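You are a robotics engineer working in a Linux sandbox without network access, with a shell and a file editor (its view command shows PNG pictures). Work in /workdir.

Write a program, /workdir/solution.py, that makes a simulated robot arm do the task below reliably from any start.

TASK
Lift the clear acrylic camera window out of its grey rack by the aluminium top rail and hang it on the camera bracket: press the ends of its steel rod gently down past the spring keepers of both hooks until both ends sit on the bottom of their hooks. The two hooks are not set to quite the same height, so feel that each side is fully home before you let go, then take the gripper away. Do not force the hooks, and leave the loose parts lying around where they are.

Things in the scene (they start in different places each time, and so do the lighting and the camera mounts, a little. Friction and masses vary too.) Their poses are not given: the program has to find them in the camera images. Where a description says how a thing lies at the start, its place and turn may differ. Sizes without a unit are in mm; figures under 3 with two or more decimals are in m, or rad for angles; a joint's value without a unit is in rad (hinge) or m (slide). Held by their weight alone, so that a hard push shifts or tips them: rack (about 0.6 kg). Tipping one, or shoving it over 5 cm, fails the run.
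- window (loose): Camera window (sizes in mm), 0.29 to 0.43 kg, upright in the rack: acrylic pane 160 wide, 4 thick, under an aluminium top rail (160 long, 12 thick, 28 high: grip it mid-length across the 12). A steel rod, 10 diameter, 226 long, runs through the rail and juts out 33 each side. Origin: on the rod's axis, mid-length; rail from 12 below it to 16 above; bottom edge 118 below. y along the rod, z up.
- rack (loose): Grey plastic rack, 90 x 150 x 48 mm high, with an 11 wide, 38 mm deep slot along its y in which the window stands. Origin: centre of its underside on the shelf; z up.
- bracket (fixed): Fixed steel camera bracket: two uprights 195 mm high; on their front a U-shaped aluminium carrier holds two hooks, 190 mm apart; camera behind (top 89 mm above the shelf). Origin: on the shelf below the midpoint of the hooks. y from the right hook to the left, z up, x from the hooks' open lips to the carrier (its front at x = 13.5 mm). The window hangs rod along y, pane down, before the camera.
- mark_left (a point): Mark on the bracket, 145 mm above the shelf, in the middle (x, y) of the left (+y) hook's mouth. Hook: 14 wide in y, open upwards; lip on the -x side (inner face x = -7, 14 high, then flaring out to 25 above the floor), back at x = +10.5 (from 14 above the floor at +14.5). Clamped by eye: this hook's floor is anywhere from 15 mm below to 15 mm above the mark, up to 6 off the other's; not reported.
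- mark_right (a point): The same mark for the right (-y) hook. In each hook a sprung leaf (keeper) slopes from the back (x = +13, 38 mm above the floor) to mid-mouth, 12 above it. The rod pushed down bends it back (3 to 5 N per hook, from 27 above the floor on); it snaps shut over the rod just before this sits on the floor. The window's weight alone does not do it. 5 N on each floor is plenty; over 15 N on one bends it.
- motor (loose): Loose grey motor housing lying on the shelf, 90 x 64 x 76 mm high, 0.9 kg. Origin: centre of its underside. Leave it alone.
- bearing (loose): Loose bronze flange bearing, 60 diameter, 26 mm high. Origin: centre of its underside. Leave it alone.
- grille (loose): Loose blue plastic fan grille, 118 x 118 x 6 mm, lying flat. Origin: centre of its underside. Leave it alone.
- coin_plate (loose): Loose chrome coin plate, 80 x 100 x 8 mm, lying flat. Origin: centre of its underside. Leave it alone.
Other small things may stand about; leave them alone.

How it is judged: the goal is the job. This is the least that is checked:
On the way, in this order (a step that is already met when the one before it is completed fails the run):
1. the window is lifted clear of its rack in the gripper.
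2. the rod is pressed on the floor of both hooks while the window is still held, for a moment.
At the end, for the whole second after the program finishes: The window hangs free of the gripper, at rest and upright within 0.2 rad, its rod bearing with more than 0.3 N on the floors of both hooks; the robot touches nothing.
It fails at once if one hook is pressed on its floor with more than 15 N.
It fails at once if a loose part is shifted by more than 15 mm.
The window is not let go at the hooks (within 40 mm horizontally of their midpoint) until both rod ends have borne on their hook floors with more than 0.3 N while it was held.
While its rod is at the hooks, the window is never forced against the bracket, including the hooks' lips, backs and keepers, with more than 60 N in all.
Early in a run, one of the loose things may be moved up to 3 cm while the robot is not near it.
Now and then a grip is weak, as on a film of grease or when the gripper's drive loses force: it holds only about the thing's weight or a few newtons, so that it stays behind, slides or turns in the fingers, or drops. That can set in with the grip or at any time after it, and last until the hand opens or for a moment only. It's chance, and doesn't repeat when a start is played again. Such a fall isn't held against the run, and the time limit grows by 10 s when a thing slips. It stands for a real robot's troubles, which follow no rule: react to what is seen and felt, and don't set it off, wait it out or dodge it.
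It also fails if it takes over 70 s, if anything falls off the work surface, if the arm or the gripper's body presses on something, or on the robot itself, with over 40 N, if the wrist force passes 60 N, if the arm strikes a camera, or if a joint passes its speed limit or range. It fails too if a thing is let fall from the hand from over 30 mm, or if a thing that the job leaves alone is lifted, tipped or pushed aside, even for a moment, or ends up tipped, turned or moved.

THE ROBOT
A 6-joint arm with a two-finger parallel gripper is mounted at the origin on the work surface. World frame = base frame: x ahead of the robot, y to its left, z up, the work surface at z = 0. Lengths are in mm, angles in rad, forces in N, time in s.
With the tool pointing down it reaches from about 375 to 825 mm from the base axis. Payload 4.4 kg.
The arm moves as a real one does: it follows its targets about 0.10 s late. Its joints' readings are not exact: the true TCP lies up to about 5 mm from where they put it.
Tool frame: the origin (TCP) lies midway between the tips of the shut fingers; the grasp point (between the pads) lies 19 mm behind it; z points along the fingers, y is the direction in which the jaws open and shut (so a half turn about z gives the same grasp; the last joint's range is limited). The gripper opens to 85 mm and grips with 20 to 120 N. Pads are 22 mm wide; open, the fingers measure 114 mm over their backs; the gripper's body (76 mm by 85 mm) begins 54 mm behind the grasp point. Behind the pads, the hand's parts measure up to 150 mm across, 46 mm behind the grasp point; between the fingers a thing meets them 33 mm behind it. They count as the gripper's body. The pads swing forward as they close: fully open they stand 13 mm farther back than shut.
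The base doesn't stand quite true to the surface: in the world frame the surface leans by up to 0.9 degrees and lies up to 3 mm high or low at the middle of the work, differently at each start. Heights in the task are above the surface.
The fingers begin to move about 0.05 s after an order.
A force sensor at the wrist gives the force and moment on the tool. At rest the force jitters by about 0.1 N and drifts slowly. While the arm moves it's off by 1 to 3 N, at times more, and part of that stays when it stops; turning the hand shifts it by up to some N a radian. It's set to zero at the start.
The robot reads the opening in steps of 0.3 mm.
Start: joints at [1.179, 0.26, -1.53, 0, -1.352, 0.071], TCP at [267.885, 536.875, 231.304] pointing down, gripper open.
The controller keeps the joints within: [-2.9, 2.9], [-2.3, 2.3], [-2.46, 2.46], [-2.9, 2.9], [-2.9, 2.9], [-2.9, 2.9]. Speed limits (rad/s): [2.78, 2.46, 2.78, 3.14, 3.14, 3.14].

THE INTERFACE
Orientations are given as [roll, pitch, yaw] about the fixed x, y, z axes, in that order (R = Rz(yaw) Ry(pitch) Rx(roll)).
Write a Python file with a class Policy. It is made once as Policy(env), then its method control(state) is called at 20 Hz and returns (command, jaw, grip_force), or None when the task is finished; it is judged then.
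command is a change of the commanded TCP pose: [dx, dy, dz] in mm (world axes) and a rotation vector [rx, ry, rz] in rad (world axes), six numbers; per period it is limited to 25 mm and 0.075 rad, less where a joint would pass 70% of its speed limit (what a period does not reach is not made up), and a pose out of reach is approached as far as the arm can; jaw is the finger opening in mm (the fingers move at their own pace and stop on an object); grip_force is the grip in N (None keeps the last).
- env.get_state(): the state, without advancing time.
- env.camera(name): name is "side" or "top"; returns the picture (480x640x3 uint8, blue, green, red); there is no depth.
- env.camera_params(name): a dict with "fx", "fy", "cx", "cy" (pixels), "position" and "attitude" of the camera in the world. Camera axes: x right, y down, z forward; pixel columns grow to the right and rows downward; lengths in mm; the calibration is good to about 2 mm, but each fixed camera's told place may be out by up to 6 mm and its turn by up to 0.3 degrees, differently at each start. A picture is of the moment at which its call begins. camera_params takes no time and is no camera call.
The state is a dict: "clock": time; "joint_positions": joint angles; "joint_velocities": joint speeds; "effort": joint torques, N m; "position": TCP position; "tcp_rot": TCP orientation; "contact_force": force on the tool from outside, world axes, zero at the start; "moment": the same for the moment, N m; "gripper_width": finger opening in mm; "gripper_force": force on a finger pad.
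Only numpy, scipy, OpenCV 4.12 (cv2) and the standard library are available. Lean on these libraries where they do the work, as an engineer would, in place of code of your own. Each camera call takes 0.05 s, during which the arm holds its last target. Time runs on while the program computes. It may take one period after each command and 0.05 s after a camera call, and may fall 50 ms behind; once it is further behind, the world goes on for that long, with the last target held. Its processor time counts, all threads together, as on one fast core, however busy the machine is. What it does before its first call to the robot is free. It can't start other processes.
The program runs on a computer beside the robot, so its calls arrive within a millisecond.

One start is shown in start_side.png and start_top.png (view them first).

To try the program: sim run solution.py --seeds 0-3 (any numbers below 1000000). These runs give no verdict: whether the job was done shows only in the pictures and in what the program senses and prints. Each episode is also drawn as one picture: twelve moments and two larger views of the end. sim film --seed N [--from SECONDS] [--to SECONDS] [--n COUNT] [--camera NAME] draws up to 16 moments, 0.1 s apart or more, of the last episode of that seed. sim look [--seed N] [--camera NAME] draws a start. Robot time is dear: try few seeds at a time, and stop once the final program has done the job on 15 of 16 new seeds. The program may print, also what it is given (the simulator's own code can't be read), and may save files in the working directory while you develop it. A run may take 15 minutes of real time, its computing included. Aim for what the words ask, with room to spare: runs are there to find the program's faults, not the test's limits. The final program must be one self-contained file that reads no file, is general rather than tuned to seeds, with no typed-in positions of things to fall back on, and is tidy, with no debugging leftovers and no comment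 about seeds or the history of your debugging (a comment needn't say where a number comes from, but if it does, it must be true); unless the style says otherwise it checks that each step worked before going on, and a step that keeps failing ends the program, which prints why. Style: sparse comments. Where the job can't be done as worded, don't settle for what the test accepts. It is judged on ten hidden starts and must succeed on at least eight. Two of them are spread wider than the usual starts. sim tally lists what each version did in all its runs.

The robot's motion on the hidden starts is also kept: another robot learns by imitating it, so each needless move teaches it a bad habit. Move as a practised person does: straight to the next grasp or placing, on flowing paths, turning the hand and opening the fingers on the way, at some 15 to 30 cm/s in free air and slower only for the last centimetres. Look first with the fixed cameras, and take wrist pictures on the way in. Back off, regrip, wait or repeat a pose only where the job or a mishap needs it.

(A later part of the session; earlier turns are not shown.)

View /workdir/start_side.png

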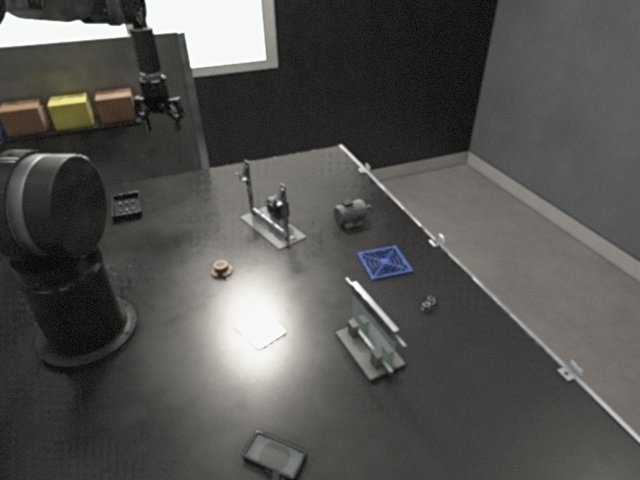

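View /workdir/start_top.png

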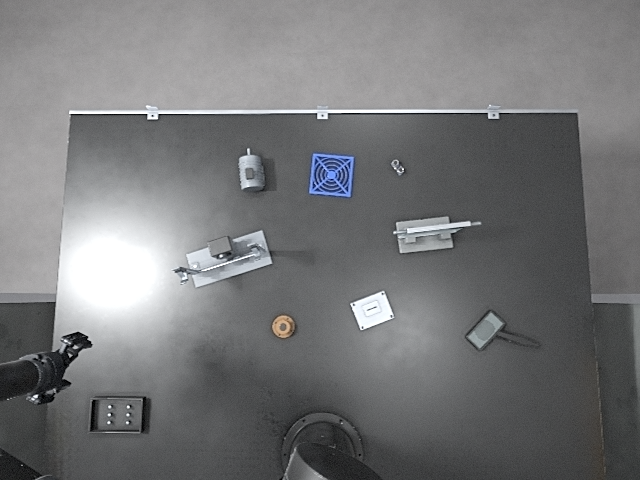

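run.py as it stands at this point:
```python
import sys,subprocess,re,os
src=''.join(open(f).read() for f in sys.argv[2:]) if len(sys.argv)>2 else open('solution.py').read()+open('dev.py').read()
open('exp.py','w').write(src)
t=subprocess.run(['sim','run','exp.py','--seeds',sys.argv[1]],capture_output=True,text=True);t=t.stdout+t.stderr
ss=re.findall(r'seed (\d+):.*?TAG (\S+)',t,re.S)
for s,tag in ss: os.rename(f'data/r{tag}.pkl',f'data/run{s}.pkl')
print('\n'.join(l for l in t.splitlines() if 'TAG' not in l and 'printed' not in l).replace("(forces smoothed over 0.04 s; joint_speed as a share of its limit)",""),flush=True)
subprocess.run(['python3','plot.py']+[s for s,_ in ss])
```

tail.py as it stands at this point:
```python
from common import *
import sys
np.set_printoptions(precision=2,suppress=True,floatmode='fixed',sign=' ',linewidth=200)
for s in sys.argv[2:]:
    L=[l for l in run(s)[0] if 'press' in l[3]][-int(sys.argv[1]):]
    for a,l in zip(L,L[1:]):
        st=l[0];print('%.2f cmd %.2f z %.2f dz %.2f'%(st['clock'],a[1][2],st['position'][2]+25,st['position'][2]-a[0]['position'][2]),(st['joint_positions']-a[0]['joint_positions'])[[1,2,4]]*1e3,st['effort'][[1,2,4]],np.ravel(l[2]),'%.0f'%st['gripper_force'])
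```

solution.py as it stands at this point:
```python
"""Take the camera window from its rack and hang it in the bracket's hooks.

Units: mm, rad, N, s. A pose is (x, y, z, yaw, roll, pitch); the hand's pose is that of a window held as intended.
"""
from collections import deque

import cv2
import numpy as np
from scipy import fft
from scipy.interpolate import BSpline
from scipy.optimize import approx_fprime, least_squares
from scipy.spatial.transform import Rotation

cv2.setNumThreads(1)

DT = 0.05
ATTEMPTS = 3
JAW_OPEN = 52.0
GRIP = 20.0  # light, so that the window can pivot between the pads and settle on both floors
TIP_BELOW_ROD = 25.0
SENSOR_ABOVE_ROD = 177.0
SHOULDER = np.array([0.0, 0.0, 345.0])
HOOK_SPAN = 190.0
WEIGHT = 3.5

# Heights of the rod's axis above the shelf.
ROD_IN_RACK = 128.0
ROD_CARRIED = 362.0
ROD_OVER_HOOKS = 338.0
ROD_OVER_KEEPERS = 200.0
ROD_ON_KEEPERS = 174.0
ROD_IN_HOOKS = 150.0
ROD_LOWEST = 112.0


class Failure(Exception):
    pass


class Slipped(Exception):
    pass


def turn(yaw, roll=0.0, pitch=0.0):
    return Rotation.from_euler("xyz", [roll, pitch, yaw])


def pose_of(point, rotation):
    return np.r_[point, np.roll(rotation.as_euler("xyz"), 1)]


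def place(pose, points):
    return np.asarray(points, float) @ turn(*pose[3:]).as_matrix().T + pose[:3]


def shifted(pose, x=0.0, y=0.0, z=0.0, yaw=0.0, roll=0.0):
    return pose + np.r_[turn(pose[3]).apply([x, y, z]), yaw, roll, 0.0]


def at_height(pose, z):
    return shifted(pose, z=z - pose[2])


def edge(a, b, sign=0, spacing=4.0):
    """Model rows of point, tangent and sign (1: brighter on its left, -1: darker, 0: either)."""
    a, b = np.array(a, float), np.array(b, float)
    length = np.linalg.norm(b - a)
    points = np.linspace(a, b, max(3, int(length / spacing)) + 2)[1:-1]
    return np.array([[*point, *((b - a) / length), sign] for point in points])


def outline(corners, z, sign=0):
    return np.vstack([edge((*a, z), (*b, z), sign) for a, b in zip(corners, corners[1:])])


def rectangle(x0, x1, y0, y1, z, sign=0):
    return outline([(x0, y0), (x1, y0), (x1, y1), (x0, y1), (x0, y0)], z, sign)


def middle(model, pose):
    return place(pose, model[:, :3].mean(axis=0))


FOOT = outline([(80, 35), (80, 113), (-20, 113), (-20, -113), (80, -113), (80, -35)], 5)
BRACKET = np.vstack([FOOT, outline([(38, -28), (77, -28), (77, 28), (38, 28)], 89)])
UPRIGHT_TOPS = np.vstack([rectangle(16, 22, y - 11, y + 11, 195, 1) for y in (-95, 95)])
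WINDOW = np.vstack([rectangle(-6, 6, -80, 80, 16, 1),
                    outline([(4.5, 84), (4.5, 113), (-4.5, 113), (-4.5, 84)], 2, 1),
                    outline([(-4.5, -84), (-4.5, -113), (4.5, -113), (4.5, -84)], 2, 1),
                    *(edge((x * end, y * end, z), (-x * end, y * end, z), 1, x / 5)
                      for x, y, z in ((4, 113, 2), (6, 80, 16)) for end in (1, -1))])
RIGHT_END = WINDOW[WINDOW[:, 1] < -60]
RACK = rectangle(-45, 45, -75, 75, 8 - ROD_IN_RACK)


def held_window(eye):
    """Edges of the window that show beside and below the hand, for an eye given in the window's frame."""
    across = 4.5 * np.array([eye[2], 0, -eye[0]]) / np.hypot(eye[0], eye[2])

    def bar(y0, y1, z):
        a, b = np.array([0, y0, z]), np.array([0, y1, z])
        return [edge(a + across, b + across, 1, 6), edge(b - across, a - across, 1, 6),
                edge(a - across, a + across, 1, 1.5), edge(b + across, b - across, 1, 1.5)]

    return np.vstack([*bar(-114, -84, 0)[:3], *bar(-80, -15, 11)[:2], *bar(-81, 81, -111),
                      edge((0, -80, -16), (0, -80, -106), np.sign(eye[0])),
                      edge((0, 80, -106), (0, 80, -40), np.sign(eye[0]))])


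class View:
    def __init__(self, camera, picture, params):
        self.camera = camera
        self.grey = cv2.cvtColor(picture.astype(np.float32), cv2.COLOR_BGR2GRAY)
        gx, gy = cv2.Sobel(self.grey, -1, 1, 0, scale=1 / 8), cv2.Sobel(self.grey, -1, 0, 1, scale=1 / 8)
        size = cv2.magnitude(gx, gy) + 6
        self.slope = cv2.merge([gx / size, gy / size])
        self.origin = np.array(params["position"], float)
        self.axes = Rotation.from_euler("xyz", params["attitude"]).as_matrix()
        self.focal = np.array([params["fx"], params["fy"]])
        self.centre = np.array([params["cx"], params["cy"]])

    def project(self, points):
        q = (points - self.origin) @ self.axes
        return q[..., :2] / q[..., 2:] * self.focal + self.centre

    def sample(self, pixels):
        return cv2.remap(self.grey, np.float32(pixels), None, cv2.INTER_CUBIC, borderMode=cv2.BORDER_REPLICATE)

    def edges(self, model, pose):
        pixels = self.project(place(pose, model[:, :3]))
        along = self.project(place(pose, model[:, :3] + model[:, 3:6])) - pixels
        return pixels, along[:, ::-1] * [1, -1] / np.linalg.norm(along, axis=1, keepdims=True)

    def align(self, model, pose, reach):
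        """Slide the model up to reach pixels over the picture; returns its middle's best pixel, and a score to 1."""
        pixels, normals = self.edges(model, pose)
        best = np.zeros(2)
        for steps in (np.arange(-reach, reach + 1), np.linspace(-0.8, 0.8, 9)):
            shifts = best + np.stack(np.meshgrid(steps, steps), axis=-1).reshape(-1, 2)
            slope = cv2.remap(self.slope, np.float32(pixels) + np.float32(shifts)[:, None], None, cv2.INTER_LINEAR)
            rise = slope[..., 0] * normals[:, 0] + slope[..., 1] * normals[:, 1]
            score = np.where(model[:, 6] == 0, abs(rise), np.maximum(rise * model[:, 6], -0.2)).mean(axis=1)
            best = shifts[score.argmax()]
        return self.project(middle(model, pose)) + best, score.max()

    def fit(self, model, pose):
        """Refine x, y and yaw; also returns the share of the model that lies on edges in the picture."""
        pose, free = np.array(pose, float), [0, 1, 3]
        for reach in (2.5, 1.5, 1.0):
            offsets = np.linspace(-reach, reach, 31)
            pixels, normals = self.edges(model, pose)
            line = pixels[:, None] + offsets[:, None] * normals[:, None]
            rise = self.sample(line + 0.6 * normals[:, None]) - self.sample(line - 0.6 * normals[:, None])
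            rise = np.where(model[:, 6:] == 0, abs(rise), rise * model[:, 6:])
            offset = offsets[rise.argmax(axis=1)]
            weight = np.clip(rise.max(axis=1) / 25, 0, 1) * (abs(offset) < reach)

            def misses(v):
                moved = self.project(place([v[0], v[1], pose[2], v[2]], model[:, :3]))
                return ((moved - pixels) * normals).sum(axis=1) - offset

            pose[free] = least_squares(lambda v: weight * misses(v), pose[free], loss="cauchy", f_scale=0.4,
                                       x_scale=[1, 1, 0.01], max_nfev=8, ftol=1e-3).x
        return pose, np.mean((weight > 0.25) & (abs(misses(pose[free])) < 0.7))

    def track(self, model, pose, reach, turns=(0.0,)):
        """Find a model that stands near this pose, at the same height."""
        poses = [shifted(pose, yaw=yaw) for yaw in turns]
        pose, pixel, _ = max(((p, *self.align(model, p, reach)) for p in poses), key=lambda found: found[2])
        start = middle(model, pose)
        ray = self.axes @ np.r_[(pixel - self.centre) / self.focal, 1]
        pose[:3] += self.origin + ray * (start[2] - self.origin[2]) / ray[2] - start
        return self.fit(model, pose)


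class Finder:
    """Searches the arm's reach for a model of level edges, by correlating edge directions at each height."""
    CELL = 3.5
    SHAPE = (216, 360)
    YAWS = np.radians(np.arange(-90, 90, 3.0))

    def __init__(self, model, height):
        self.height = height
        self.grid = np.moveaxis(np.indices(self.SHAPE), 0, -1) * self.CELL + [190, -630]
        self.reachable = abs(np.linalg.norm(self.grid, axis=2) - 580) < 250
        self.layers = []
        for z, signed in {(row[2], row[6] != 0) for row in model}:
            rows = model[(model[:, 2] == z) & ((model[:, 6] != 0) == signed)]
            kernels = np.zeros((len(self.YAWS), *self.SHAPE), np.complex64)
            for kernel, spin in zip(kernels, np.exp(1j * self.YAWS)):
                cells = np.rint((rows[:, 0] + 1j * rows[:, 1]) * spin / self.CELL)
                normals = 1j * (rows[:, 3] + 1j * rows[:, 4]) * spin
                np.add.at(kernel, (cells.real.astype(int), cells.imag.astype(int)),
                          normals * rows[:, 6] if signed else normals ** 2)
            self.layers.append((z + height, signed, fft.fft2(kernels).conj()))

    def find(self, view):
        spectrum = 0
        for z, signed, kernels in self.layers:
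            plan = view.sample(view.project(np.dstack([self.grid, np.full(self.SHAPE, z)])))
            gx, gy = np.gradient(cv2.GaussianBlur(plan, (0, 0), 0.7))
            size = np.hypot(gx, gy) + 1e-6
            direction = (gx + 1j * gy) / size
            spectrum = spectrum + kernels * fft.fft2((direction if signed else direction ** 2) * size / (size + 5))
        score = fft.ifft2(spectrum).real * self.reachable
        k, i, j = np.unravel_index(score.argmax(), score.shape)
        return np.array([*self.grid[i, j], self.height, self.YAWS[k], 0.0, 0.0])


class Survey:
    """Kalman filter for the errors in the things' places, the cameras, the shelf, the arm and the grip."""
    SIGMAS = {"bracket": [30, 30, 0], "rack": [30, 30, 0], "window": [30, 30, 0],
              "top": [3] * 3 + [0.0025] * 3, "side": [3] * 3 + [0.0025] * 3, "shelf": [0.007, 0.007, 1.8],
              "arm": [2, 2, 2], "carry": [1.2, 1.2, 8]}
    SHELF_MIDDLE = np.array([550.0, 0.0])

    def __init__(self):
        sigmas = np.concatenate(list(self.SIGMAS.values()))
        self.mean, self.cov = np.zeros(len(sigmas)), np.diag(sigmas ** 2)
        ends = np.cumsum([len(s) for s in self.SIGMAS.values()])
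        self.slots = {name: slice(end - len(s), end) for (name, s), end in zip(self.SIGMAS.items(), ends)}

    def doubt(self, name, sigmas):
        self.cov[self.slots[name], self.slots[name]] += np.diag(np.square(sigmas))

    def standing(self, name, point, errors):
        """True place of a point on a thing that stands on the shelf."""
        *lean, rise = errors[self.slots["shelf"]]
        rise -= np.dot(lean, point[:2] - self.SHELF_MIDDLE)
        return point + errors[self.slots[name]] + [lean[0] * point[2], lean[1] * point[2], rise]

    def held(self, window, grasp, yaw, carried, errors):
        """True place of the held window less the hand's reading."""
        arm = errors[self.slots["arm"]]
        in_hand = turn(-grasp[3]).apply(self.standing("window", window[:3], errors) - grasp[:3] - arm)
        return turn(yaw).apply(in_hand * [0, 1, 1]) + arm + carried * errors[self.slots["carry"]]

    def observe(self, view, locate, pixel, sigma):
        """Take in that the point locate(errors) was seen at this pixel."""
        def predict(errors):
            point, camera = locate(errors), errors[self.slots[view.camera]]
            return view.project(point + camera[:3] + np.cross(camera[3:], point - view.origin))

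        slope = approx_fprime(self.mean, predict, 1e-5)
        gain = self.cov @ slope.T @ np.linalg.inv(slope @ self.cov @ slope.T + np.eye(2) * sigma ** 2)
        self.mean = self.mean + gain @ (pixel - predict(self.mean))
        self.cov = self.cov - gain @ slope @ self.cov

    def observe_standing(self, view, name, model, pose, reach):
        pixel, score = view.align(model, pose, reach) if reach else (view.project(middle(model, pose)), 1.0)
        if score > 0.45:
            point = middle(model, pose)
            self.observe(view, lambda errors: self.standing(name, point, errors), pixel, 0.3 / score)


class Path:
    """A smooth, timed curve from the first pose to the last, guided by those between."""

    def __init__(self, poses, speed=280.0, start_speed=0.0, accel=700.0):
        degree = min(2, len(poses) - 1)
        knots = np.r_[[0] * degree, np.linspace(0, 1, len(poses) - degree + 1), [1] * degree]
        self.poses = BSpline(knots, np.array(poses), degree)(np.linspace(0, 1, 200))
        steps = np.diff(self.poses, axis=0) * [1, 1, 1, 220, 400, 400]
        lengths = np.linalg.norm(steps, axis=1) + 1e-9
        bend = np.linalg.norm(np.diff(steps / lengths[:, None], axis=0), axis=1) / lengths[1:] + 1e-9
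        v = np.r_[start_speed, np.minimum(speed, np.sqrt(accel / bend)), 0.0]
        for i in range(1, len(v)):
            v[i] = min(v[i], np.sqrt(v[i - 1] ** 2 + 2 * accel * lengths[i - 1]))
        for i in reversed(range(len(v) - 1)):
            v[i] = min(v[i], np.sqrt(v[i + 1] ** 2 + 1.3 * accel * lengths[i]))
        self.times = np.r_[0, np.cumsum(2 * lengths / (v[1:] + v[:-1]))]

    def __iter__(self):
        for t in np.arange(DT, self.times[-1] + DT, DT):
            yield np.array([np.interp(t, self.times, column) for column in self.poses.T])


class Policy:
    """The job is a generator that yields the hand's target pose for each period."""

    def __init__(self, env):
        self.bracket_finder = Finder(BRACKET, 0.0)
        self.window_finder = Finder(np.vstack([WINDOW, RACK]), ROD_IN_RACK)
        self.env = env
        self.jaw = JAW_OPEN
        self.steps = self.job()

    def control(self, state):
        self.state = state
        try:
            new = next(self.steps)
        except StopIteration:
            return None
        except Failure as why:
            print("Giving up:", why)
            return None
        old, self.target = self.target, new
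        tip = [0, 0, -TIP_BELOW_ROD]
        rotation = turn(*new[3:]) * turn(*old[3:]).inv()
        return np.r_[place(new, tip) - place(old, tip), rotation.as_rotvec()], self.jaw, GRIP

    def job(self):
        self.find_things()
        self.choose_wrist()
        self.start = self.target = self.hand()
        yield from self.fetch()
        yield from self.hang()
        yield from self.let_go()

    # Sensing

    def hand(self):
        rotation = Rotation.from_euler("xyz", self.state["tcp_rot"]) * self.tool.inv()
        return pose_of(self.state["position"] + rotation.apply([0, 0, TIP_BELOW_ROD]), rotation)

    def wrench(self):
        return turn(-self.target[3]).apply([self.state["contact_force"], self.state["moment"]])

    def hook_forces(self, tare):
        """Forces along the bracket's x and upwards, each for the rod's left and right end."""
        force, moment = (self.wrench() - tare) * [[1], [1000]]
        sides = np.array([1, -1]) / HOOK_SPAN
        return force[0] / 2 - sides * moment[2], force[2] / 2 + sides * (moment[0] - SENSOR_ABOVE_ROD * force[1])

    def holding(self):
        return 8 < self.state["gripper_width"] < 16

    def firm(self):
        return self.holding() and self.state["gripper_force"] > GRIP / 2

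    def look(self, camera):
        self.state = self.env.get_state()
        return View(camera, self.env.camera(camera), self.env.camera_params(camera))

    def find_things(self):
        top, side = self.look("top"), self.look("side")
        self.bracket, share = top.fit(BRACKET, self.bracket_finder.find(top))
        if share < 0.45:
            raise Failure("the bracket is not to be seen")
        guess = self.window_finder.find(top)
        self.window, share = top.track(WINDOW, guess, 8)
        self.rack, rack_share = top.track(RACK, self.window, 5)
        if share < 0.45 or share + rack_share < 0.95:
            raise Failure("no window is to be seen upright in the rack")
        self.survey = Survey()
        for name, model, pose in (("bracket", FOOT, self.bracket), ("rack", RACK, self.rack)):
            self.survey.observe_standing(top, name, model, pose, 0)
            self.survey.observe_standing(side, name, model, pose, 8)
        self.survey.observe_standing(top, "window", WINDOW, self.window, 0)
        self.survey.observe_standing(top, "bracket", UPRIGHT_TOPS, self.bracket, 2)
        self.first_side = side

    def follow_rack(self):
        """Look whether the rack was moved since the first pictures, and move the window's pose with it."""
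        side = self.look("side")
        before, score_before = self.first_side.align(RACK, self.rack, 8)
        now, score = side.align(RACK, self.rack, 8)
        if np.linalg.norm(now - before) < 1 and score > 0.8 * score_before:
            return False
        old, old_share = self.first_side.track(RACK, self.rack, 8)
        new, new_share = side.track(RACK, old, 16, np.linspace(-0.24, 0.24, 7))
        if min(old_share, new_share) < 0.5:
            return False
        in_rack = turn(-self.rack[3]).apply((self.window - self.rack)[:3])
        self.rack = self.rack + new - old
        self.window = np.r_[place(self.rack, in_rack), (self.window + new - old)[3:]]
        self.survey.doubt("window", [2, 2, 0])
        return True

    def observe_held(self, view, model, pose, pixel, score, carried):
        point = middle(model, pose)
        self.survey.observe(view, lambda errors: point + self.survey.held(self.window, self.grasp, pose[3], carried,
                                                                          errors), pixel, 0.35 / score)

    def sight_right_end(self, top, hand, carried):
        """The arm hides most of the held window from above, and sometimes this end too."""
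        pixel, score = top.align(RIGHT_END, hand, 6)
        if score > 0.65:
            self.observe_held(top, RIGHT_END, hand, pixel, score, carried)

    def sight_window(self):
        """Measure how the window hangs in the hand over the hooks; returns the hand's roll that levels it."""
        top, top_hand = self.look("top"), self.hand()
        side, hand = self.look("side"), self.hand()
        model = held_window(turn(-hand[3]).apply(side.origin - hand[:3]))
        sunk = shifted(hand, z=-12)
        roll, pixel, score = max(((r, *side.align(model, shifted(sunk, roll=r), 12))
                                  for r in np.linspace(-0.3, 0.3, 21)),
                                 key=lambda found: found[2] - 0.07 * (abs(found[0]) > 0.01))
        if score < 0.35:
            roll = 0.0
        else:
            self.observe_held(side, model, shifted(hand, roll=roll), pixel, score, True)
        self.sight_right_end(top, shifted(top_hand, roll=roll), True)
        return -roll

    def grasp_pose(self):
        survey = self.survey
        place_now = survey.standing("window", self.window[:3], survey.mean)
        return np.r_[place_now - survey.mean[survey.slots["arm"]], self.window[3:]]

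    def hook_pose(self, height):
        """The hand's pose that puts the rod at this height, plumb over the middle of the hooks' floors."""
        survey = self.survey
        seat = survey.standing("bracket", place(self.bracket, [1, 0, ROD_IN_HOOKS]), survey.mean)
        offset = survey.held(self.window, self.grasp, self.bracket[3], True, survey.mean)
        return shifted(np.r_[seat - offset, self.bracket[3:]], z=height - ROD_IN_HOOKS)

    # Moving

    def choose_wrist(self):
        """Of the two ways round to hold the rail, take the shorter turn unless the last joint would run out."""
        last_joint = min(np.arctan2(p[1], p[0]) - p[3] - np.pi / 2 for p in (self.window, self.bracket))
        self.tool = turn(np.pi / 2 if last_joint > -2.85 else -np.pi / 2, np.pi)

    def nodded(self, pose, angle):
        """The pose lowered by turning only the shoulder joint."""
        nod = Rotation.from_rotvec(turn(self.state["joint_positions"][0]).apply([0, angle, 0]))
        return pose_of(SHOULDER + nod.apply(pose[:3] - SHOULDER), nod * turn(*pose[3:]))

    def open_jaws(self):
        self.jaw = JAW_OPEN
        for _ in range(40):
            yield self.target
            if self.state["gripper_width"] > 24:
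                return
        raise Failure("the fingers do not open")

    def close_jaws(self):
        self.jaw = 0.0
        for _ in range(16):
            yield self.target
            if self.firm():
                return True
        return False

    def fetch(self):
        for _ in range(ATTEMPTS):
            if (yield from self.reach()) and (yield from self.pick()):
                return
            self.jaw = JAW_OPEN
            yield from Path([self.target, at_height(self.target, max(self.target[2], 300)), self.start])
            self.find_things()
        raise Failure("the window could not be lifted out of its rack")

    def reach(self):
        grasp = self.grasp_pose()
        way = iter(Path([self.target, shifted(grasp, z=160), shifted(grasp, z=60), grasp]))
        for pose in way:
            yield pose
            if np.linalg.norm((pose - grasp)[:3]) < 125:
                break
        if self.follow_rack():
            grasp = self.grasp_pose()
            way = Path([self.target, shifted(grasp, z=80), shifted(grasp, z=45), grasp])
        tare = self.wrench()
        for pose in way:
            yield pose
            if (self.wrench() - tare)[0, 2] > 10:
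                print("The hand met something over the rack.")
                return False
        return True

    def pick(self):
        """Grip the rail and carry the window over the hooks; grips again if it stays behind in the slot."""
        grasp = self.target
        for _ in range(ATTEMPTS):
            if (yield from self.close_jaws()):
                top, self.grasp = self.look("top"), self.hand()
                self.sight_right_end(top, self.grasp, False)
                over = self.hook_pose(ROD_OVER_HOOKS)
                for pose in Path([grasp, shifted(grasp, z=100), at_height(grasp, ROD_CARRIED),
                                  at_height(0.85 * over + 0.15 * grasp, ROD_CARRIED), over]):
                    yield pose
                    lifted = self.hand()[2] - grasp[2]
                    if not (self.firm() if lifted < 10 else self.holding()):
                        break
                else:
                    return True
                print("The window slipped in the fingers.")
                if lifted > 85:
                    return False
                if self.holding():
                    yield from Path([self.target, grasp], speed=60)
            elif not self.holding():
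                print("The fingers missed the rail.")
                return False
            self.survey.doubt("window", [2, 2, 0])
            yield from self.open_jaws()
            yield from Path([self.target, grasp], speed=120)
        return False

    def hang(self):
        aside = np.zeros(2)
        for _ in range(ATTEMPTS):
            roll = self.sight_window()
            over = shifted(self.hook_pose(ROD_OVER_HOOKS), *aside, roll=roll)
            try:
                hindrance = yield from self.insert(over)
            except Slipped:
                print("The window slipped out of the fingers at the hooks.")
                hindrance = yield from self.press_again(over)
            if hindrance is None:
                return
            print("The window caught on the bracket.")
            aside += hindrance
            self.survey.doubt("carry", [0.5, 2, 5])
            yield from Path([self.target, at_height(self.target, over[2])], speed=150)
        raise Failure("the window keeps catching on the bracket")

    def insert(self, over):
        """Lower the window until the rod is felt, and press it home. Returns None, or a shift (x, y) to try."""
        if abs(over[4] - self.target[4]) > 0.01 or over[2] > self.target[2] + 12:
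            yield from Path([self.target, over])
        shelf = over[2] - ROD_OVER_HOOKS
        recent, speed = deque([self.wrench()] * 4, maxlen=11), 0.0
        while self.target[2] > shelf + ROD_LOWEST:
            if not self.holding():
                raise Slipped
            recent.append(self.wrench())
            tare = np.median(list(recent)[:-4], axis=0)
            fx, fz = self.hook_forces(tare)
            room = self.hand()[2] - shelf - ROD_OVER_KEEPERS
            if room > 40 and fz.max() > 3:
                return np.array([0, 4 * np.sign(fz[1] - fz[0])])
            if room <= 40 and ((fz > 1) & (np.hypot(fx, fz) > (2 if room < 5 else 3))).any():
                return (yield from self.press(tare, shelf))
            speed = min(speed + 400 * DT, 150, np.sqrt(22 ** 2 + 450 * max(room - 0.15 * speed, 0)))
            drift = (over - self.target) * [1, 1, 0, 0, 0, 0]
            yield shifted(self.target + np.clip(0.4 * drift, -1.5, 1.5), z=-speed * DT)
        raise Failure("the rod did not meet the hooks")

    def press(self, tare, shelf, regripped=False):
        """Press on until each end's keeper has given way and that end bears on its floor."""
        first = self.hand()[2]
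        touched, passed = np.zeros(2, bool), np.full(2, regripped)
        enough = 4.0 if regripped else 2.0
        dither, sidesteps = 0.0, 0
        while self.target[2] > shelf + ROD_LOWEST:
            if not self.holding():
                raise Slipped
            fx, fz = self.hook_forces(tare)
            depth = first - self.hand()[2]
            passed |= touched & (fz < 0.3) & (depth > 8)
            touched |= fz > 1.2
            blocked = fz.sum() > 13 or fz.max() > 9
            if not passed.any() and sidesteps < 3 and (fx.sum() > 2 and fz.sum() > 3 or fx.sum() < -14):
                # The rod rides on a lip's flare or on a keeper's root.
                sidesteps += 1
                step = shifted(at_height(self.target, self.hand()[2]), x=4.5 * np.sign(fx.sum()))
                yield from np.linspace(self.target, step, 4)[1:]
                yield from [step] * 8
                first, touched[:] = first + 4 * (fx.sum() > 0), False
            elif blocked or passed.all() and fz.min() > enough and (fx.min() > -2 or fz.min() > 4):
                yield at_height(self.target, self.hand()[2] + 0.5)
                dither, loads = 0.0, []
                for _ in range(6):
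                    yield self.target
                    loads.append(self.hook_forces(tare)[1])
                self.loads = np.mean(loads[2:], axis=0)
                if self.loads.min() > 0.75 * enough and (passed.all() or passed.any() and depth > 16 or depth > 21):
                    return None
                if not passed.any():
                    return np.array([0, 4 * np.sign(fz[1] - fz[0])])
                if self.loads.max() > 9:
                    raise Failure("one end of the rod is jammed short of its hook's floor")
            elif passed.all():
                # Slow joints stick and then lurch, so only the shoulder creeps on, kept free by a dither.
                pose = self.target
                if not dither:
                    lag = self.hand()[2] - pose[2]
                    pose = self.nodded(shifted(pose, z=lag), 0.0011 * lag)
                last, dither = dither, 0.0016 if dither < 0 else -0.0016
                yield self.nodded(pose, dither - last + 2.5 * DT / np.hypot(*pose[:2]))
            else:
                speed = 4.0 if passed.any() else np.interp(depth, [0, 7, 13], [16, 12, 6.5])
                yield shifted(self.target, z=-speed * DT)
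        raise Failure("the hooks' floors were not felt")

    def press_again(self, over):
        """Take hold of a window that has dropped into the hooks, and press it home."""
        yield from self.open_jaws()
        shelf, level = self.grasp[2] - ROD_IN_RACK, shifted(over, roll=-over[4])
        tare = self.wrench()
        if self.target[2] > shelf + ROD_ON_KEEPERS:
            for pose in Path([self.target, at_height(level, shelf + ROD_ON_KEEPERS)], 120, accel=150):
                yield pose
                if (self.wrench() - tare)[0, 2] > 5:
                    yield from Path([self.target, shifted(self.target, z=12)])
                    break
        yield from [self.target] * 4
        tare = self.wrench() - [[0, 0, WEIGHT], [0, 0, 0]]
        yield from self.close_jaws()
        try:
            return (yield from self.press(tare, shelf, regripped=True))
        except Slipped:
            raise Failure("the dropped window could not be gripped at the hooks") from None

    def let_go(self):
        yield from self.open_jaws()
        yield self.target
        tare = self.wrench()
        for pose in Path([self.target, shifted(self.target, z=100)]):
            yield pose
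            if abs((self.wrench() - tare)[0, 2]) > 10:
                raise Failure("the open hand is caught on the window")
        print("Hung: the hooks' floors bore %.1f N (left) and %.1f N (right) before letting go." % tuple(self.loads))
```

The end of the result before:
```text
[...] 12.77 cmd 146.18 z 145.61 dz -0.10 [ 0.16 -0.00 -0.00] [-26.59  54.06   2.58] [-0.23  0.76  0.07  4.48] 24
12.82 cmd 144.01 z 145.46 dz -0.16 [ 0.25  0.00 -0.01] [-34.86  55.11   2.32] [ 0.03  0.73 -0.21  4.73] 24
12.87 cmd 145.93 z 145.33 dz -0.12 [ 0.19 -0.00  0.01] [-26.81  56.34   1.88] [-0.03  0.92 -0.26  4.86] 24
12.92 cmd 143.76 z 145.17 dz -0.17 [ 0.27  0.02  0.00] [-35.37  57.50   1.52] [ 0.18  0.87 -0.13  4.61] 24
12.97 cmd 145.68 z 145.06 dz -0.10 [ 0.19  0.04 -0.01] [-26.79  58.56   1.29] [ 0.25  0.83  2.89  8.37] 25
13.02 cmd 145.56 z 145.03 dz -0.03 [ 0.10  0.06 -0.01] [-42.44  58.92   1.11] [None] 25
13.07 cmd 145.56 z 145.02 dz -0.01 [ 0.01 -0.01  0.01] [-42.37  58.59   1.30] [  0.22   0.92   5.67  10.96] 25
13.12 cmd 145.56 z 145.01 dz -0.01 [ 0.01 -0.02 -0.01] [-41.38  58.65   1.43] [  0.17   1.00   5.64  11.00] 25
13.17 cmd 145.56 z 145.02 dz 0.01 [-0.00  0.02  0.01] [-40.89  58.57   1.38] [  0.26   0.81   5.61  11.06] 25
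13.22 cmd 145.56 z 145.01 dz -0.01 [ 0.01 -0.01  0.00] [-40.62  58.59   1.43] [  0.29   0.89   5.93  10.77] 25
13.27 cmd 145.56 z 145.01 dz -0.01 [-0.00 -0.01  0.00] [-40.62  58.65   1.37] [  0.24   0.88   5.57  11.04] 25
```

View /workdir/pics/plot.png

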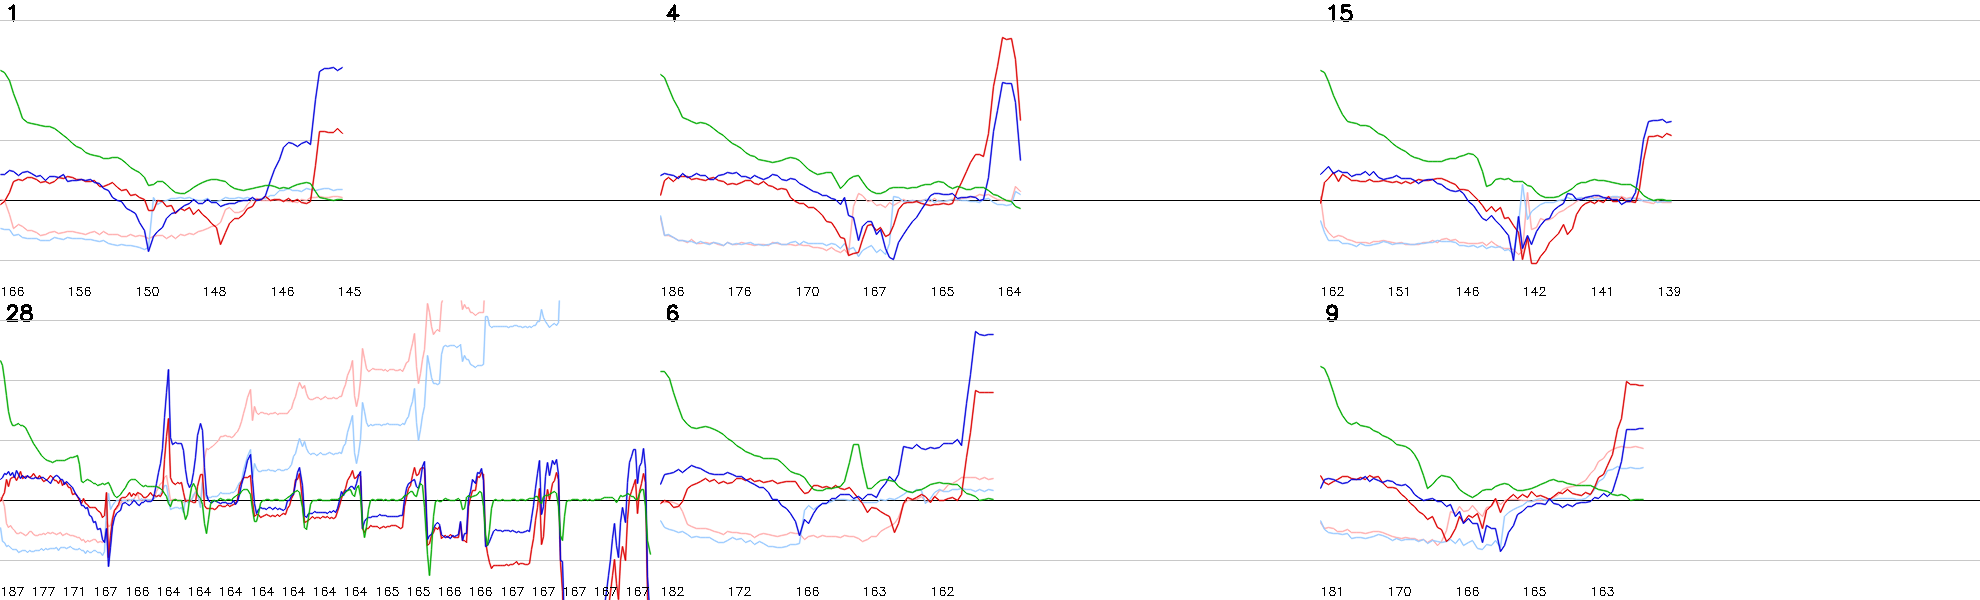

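```bash
cd /workdir; python3 - <<'E'
t=open('solution.py').read()
def R(a,b):
    global t
    assert t.count(a)==1,a
    t=t.replace(a,b)
a=t.index("    def press(self");z=t.index("    def press_again")
t=t[:a]+'''    def press(self, tare, shelf):
        """Press on until the keeper under each end of the rod has stopped pushing back, then seat the rod."""
        first = self.hand()[2]
        touched, passed = np.zeros(2, bool), np.zeros(2, bool)
        sidesteps = 0
        while not passed.all():
            if not self.holding():
                raise Slipped
            if self.target[2] < shelf + ROD_LOWEST:
                raise Failure("the keepers were not felt to give way")
            fx, fz = self.hook_forces(tare)
            depth = first - self.hand()[2]
            passed |= touched & (fz < 0.3) & (depth > 8)
            touched |= fz > 1.2
            if not passed.any() and sidesteps < 3 and (fx.sum() > 1.5 and fz.sum() > 3 or fx.sum() < -14):
                # The rod rides on the lips' flare or on the keepers' roots.
                sidesteps += 1
                step = shifted(at_height(self.target, self.hand()[2]), x=4.5 * np.sign(fx.sum()))
                yield from np.linspace(self.target, step, 4)[1:]
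                yield from [step] * 8
                first, touched[:] = first + 4 * (fx.sum() > 0), False
            elif (passed.any() and depth > 16 or depth > 22) and floor_loads(fx, fz).min() > 2.5:
                break
            elif fz.max() > 10 or abs(fx.sum()) > 25:
                if passed.any():
                    raise Failure("one end of the rod is jammed short of its keeper")
                return np.array([0, 4 * np.sign(fz[1] - fz[0])])
            else:
                speed = 4.5 if passed.any() else np.interp(depth, [0, 7, 13], [16, 12, 6.5])
                yield shifted(self.target, z=-speed * DT)
        yield from self.seat(tare, travel=25, enough=1.5)

    def seat(self, tare, travel, enough):
        """Creep down until both ends of the rod bear on their floors.

        Slow joints stick and then lurch. So the elbow rests, the shoulder lowers the rod, kept free by a dither
        of its target, and the wrist keeps the rod's way plumb.
        """
        pose, dither, stops = self.hand(), DITHER, 0
        lowest, speed = pose[2] - travel, 3.0
        for period in range(round(15 / DT)):
            if not self.holding():
                raise Slipped
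            fx, fz = self.hook_forces(tare)
            loads = floor_loads(fx, fz)
            if loads.min() > enough or loads.max() > 10 or abs(fx.sum()) > 25:
                pose, felt = self.hand(), []
                for _ in range(6):
                    yield self.swung(pose, SHOULDER, -DITHER)
                    felt.append(self.hook_forces(tare))
                fx, self.loads = np.mean(felt[2:], axis=0)
                if floor_loads(fx, self.loads).min() > 0.75 * enough:
                    return
                stops += 1
            if stops == ATTEMPTS or pose[2] < lowest:
                break
            if period < 3:
                pose = self.swung(self.hand(), SHOULDER, 0.0003)
            if fz.min() < -1.5:
                speed = 2.5
            elif speed < 3 and fx.min() > -1.5 or pose[2] < lowest + travel - 5:
                speed = 1.0
            angle = speed * DT / np.hypot(*pose[:2])
            pose = self.swung(pose, place(pose, WRIST), -angle * (SHOULDER[2] - pose[2]) / WRIST[2])
            pose, dither = self.swung(pose, SHOULDER, angle), -dither
            yield self.swung(pose, SHOULDER, dither)
        raise Failure("the rod was not felt to bear on both hooks' floors")

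'''+t[z:]
R("return (yield from self.press(tare, shelf, regripped=True))","yield from self.seat(tare, travel=35, enough=3.0)")
R("                hindrance = yield from self.press_again(over)\n","                return (yield from self.press_again(over))\n")
a=t.index("    def nodded");z=t.index("    def open_jaws")
t=t[:a]+'''    def swung(self, pose, pivot, angle):
        """The pose turned about a pivot in the arm's plane."""
        swing = Rotation.from_rotvec(turn(self.state["joint_positions"][0]).apply([0, angle, 0]))
        return pose_of(pivot + swing.apply(pose[:3] - pivot), swing * turn(*pose[3:]))

'''+t[z:]
R("HOOK_SPAN = 190.0\n","""WRIST = np.array([0.0, 0.0, 365.0 - TIP_BELOW_ROD])
FIRST_TARGET = np.array([267.885, 536.875, 231.304 + TIP_BELOW_ROD])  # the arm rests a little below it
DITHER = 0.0016
HOOK_SPAN = 190.0
""")
R("self.start = self.target = self.hand()","self.start = self.target = np.r_[FIRST_TARGET, self.hand()[3], 0.0, 0.0]")
R('''def edge(a, b''','''def floor_loads(fx, fz):
    """The upward force on each end of the rod, less what a keeper or friction on a lip could account for."""
    return fz - 0.45 * abs(fx)


def edge(a, b''')
R("if min(old_share, new_share) < 0.5:","if min(old_share, new_share) < 0.5 or np.linalg.norm(new - old) < 3:")
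open('solution.py','w').write(t)
E
python3 run.py 1,4,28,6,9,5 | grep -v drawn; python3 tail.py 60 28 | cut -c1-140
```

View /workdir/pics/plot.png

```text
seed 1: ran (16.95 s, 0.2 s of it while the program computed)
  peaks : {'wrist_N': 9.74, 'joint_speed': 0.25}
     | top0 0.79 r0.00 [ 1.6 -0.5  0. ] | side1 0.65 r0.00 [ 0.2 -0.2 -3.9] | top1 0.79 r0.00 [ 1.  -0.5  0.7]
    Hung: the hooks' floors bore 3.1 N (left) and 8.1 N (right) before letting go.
    after: spread [0.2 0.2 0. ] score 0.66
seed 4: ran (17.65 s, 0.15 s of it while the program computed)
  peaks : {'wrist_N': 10.88, 'joint_speed': 0.22}
     | top0 0.75 r0.00 [1.8 0.3 0. ] | side1 0.64 r0.00 [ 1.1  0.3 -1.1]
    Hung: the hooks' floors bore 8.2 N (left) and 4.3 N (right) before letting go.
    after: spread [0. 0. 0.] score 0.56
seed 28: ran (18.25 s, 0.2 s of it while the program computed)
  peaks : {'wrist_N': 9.32, 'joint_speed': 0.22}
     | top0 0.73 r0.00 [-0.6  0.7 -0. ] | side1 0.64 r-0.00 [-1.9  1.2 -4.6]
    Hung: the hooks' floors bore 5.8 N (left) and 3.6 N (right) before letting go.
    after: spread [0. 0. 0.] score 0.75
seed 6: ran (17.27 s, 0.22 s of it while the program computed)
  peaks : {'wrist_N': 8.18, 'joint_speed': 0.27}
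     | top0 0.68 r0.00 [-1.1 -0.5 -0. ] | side1 0.49 r0.00 [ 0.4 -0.1 -2.5]
    Hung: the hooks' floors bore 3.4 N (left) and 7.9 N (right) before letting go.
    after: spread [0. 0. 0.] score 0.61
seed 9: ran (16.62 s, 0.17 s of it while the program computed)
  peaks : {'wrist_N': 10.08, 'joint_speed': 0.27}
     | top0 0.74 r0.00 [-1.2 -0.5  0.1] | side1 0.76 r0.00 [ 1.4 -0.4 -0.5] | top1 0.78 r0.00 [ 0.4  0.3 -0.2]
    Hung: the hooks' floors bore 6.8 N (left) and 2.1 N (right) before letting go.
    after: spread [0.  0.4 0. ] score 0.70
seed 5: ran (17.73 s, 0.13 s of it while the program computed)
  peaks : {'wrist_N': 11.11, 'joint_speed': 0.2}
     | top0 0.81 r0.00 [-0.1 -0.3  0. ] | side1 0.69 r0.00 [ 1.9 -0.7 -4.3] | top1 0.80 r-0.00 [ 0.9 -0.   0.3]
    Hung: the hooks' floors bore 3.2 N (left) and 1.9 N (right) before letting go.
    after: spread [0. 0. 0.] score 0.69
6 run
1 t 9.4-14.0 peak [3.2 8.2] final fx,fz [0.4 0.9 3.1 8.1] z 144.4 grip 25
4 t 10.1-14.7 peak [8.3 4.3] final fx,fz [-0.2 -0.2  8.2  4.3] z 163.4 grip 25
28 t 10.4-15.3 peak [5.9 3.6] final fx,fz [0.6 0.3 5.9 3.5] z 158.8 grip 22
6 t 9.7-14.3 peak [3.4 8. ] final fx,fz [0.1 0.9 3.4 7.8] z 160.0 grip 22
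9 t 9.1-13.7 peak [6.9 2.3] final fx,fz [ 0.4 -0.2  6.8  2.1] z 161.5 grip 22
5 t 8.6-14.8 peak [3.2 2.4] final fx,fz [0.1 0.  3.2 2. ] z 155.8 grip 23
12.40 cmd 162.36 z 161.39 dz -0.02 [ 0.05  0.01 -0.00] [-2.26 15.90  7.05] [ 0.36 -0.96  0.23 -0.99] 21
12.45 cmd 160.76 z 161.35 dz -0.04 [ 0.08  0.01  0.02] [-10.72  16.46   7.07] [ 0.49 -0.61  0.21 -1.03] 21
12.50 cmd 162.26 z 161.32 dz -0.03 [ 0.07  0.01  0.01] [-1.77 17.06  7.18] [ 0.69 -0.62  0.45 -0.83] 21
12.55 cmd 160.66 z 161.28 dz -0.04 [ 0.08  0.00 -0.01] [-10.13  17.65   7.38] [ 0.87 -0.38  0.28 -0.62] 21
12.60 cmd 162.16 z 161.26 dz -0.02 [ 0.05  0.00  0.01] [-1.14 18.22  7.41] [ 0.86 -0.22  0.27 -0.36] 21
12.65 cmd 160.56 z 161.21 dz -0.05 [ 0.10 -0.00  0.01] [-9.35 18.80  7.50] [ 1.17 -0.26  0.24 -0.24] 21
12.70 cmd 162.06 z 161.20 dz -0.02 [ 0.06  0.02  0.00] [-0.54 19.39  7.75] [ 1.37 -0.20  0.35  0.06] 21
12.75 cmd 160.46 z 161.10 dz -0.10 [ 0.15 -0.06  0.81] [-8.82 19.88  6.25] [-0.17 -0.57  0.32 -1.16] 20
12.80 cmd 161.96 z 161.05 dz -0.05 [ 0.11  0.01  0.07] [-1.14 20.59  6.30] [-0.05 -0.75  0.16 -0.69] 20
12.85 cmd 160.36 z 160.96 dz -0.09 [ 0.19  0.00  0.01] [-9.74 21.10  6.17] [-0.05 -0.45  0.43 -0.76] 20
12.90 cmd 161.86 z 160.91 dz -0.05 [ 0.11  0.01  0.00] [-1.86 21.70  6.21] [ 0.33 -0.35  0.14 -0.14] 20
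12.95 cmd 160.26 z 160.84 dz -0.07 [ 0.15  0.01  0.02] [-9.96 22.38  6.13] [ 0.44 -0.14  0.29 -0.14] 21
13.00 cmd 161.76 z 160.79 dz -0.05 [ 0.10  0.01  0.00] [-1.56 22.84  6.09] [ 0.57 -0.23  0.34  0.07] 21
13.05 cmd 160.16 z 160.73 dz -0.06 [ 0.13 -0.00  0.00] [-9.80 23.50  6.00] [ 0.70 -0.14  0.31 -0.14] 21
13.10 cmd 161.66 z 160.71 dz -0.02 [ 0.04 -0.01  0.01] [-1.00 23.97  6.12] [ 0.71 -0.02  0.59 -0.24] 21
13.15 cmd 160.06 z 160.65 dz -0.06 [ 0.12 -0.00 -0.01] [-9.38 24.58  6.07] [ 0.74 -0.03  0.35 -0.03] 21
13.20 cmd 161.56 z 160.63 dz -0.03 [ 0.05 -0.00  0.00] [-0.70 25.26  6.11] [ 0.82 -0.05  0.40  0.09] 21
13.25 cmd 159.96 z 160.58 dz -0.05 [ 0.10  0.00  0.01] [-8.94 25.78  6.15] [ 0.92 -0.13  0.31  0.10] 21
13.30 cmd 161.46 z 160.55 dz -0.02 [ 0.07  0.02  0.00] [-0.40 26.43  6.22] [ 1.02 -0.06  0.81 -0.08] 21
13.35 cmd 159.86 z 160.49 dz -0.07 [ 0.12 -0.02  0.01] [-8.69 26.94  6.30] [ 1.19 -0.23  0.54 -0.10] 21
13.40 cmd 161.37 z 160.45 dz -0.03 [ 0.07  0.00 -0.02] [-0.11 27.47  6.36] [ 1.29 -0.13  0.79  0.07] 21
13.45 cmd 159.76 z 160.38 dz -0.07 [ 0.14 -0.01 -0.01] [-8.64 28.09  6.48] [ 0.86 -0.10  0.56  0.02] 21
13.50 cmd 161.27 z 160.34 dz -0.05 [ 0.11  0.01  0.01] [-0.81 28.67  6.58] [ 1.07 -0.08  0.72 -0.03] 21
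13.55 cmd 159.66 z 160.27 dz -0.07 [ 0.15  0.01  0.01] [-9.38 29.22  6.79] [ 1.24 -0.15  0.79 -0.19] 21
13.60 cmd 161.17 z 160.21 dz -0.06 [ 0.12 -0.01  0.00] [-1.36 29.91  6.92] [ 1.43 -0.10  0.87 -0.09] 21
13.65 cmd 159.56 z 160.12 dz -0.09 [ 0.18  0.00  0.00] [-9.55 30.34  7.08] [ 1.46 -0.13  0.79 -0.28] 21
13.70 cmd 161.07 z 160.09 dz -0.03 [ 0.08  0.01 -0.01] [-1.34 30.88  7.22] [ 1.55 -0.09  0.52  0.19] 21
13.75 cmd 159.46 z 160.02 dz -0.06 [ 0.12 -0.01 -0.00] [-9.54 31.52  7.39] [ 1.65 -0.15  0.63 -0.02] 21
13.80 cmd 160.97 z 160.00 dz -0.03 [ 0.06  0.01  0.14] [-0.94 32.15  6.86] [ 1.08 -0.53  0.99 -0.04] 21
13.85 cmd 159.36 z 159.94 dz -0.06 [ 0.10 -0.02  0.94] [-9.36 32.68  5.90] [ 0.11 -0.16  0.39 -0.21] 20
13.90 cmd 160.87 z 159.91 dz -0.03 [ 0.06  0.00  0.03] [-0.82 33.16  6.07] [ 0.02 -0.10  0.37  0.02] 20
13.95 cmd 159.26 z 159.84 dz -0.07 [ 0.12 -0.01 -0.01] [-9.19 33.83  5.97] [ 0.24 -0.17  0.26 -0.03] 21
14.00 cmd 160.77 z 159.82 dz -0.02 [ 0.06  0.01  0.02] [-0.63 34.37  5.88] [ 0.30 -0.07  0.43  0.18] 21
14.05 cmd 159.16 z 159.76 dz -0.06 [ 0.13  0.01  0.00] [-9.09 35.03  5.89] [ 0.42 -0.12  0.26  0.05] 21
14.10 cmd 160.67 z 159.73 dz -0.04 [ 0.08  0.00 -0.00] [-0.52 35.50  5.89] [ 0.48 -0.05  0.23  0.43] 21
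14.15 cmd 159.06 z 159.66 dz -0.06 [ 0.12 -0.02  0.00] [-9.02 36.20  5.89] [ 0.72  0.03  0.30 -0.01] 21
14.20 cmd 160.57 z 159.62 dz -0.05 [ 0.10  0.01  0.00] [-1.12 36.77  5.88] [ 0.91  0.12  0.37 -0.04] 21
14.25 cmd 158.96 z 159.54 dz -0.08 [ 0.16  0.00 -0.01] [-9.56 37.33  5.97] [ 0.92  0.09  0.17  0.01] 21
14.30 cmd 160.47 z 159.49 dz -0.04 [ 0.09  0.00  0.01] [-1.50 37.97  6.01] [ 1.01  0.14  0.30  0.09] 21
14.35 cmd 158.86 z 159.43 dz -0.06 [ 0.13 -0.00 -0.01] [-9.86 38.44  6.06] [ 1.23 -0.01  0.49 -0.18] 21
14.40 cmd 160.37 z 159.39 dz -0.04 [ 0.09  0.01  0.01] [-0.96 39.01  6.21] [ 1.28  0.13  0.56  0.13] 21
14.45 cmd 158.76 z 159.35 dz -0.04 [ 0.09 -0.00  0.00] [-9.41 39.58  6.25] [ 1.26  0.02  0.45  0.08] 21
14.50 cmd 160.27 z 159.32 dz -0.02 [ 0.06  0.01 -0.00] [-0.81 40.18  6.42] [ 1.32 -0.03  0.69 -0.03] 21
14.55 cmd 158.66 z 159.25 dz -0.07 [ 0.12 -0.02  0.01] [-9.19 40.78  6.49] [ 1.43 -0.00  0.43  0.04] 21
14.60 cmd 160.17 z 159.24 dz -0.02 [ 0.06  0.02 -0.01] [-0.55 41.32  6.66] [ 1.35 -0.04  0.36  0.27] 21
14.65 cmd 158.56 z 159.17 dz -0.06 [ 0.13 -0.00  0.01] [-8.95 41.93  6.81] [ 1.54 -0.06  0.29  0.34] 21
14.70 cmd 160.07 z 159.15 dz -0.02 [ 0.05  0.00  0.00] [-0.34 42.41  6.96] [ 1.53  0.03  0.39  0.42] 21
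14.75 cmd 158.46 z 159.08 dz -0.07 [ 0.13 -0.01 -0.01] [-8.68 43.00  7.14] [ 1.63 -0.08  0.47  0.38] 21
14.80 cmd 159.97 z 159.06 dz -0.02 [ 0.05  0.02  0.01] [-0.07 43.64  7.39] [ 1.61  0.04  0.70  0.30] 21
14.85 cmd 158.36 z 158.98 dz -0.07 [ 0.14 -0.01  0.12] [-8.45 44.12  6.89] [ 1.15 -0.56  0.81  0.14] 21
14.90 cmd 159.87 z 158.94 dz -0.04 [ 0.08  0.00  0.91] [-0.49 44.78  6.05] [ 0.03  0.05  1.65  0.24] 21
14.95 cmd 158.26 z 158.87 dz -0.08 [ 0.15 -0.00  0.02] [-8.89 45.30  6.10] [ 0.24 -0.16  2.28  0.26] 21
15.00 cmd 159.77 z 158.83 dz -0.03 [ 0.09  0.02  0.00] [-0.67 45.85  6.15] [ 0.13  0.17  3.26  1.02] 21
15.05 cmd 158.16 z 158.79 dz -0.04 [ 0.10  0.02 -0.00] [-8.55 46.39  6.09] [ 0.47  0.22  4.67  2.26] 21
15.10 cmd 159.57 z 158.78 dz -0.01 [ 0.04  0.01  0.01] [  0.29  46.26   6.03] [ 0.44  0.25  5.46  2.97] 22
15.15 cmd 159.57 z 158.77 dz -0.01 [ 0.03  0.00 -0.00] [-20.20  44.71   6.26] [ 0.56  0.35  5.81  3.58] 22
15.20 cmd 159.57 z 158.76 dz -0.00 [ 0.01  0.00  0.01] [-20.51  44.59   6.27] [ 0.52  0.37  5.78  3.64] 22
15.25 cmd 159.57 z 158.77 dz 0.00 [ 0.00  0.01 -0.01] [-19.22  44.57   6.27] [ 0.59  0.38  5.79  3.57] 22
15.30 cmd 159.57 z 158.77 dz 0.00 [-0.01 -0.00  0.00] [-18.57  44.59   6.29] [ 0.62  0.28  5.85  3.49] 22
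```

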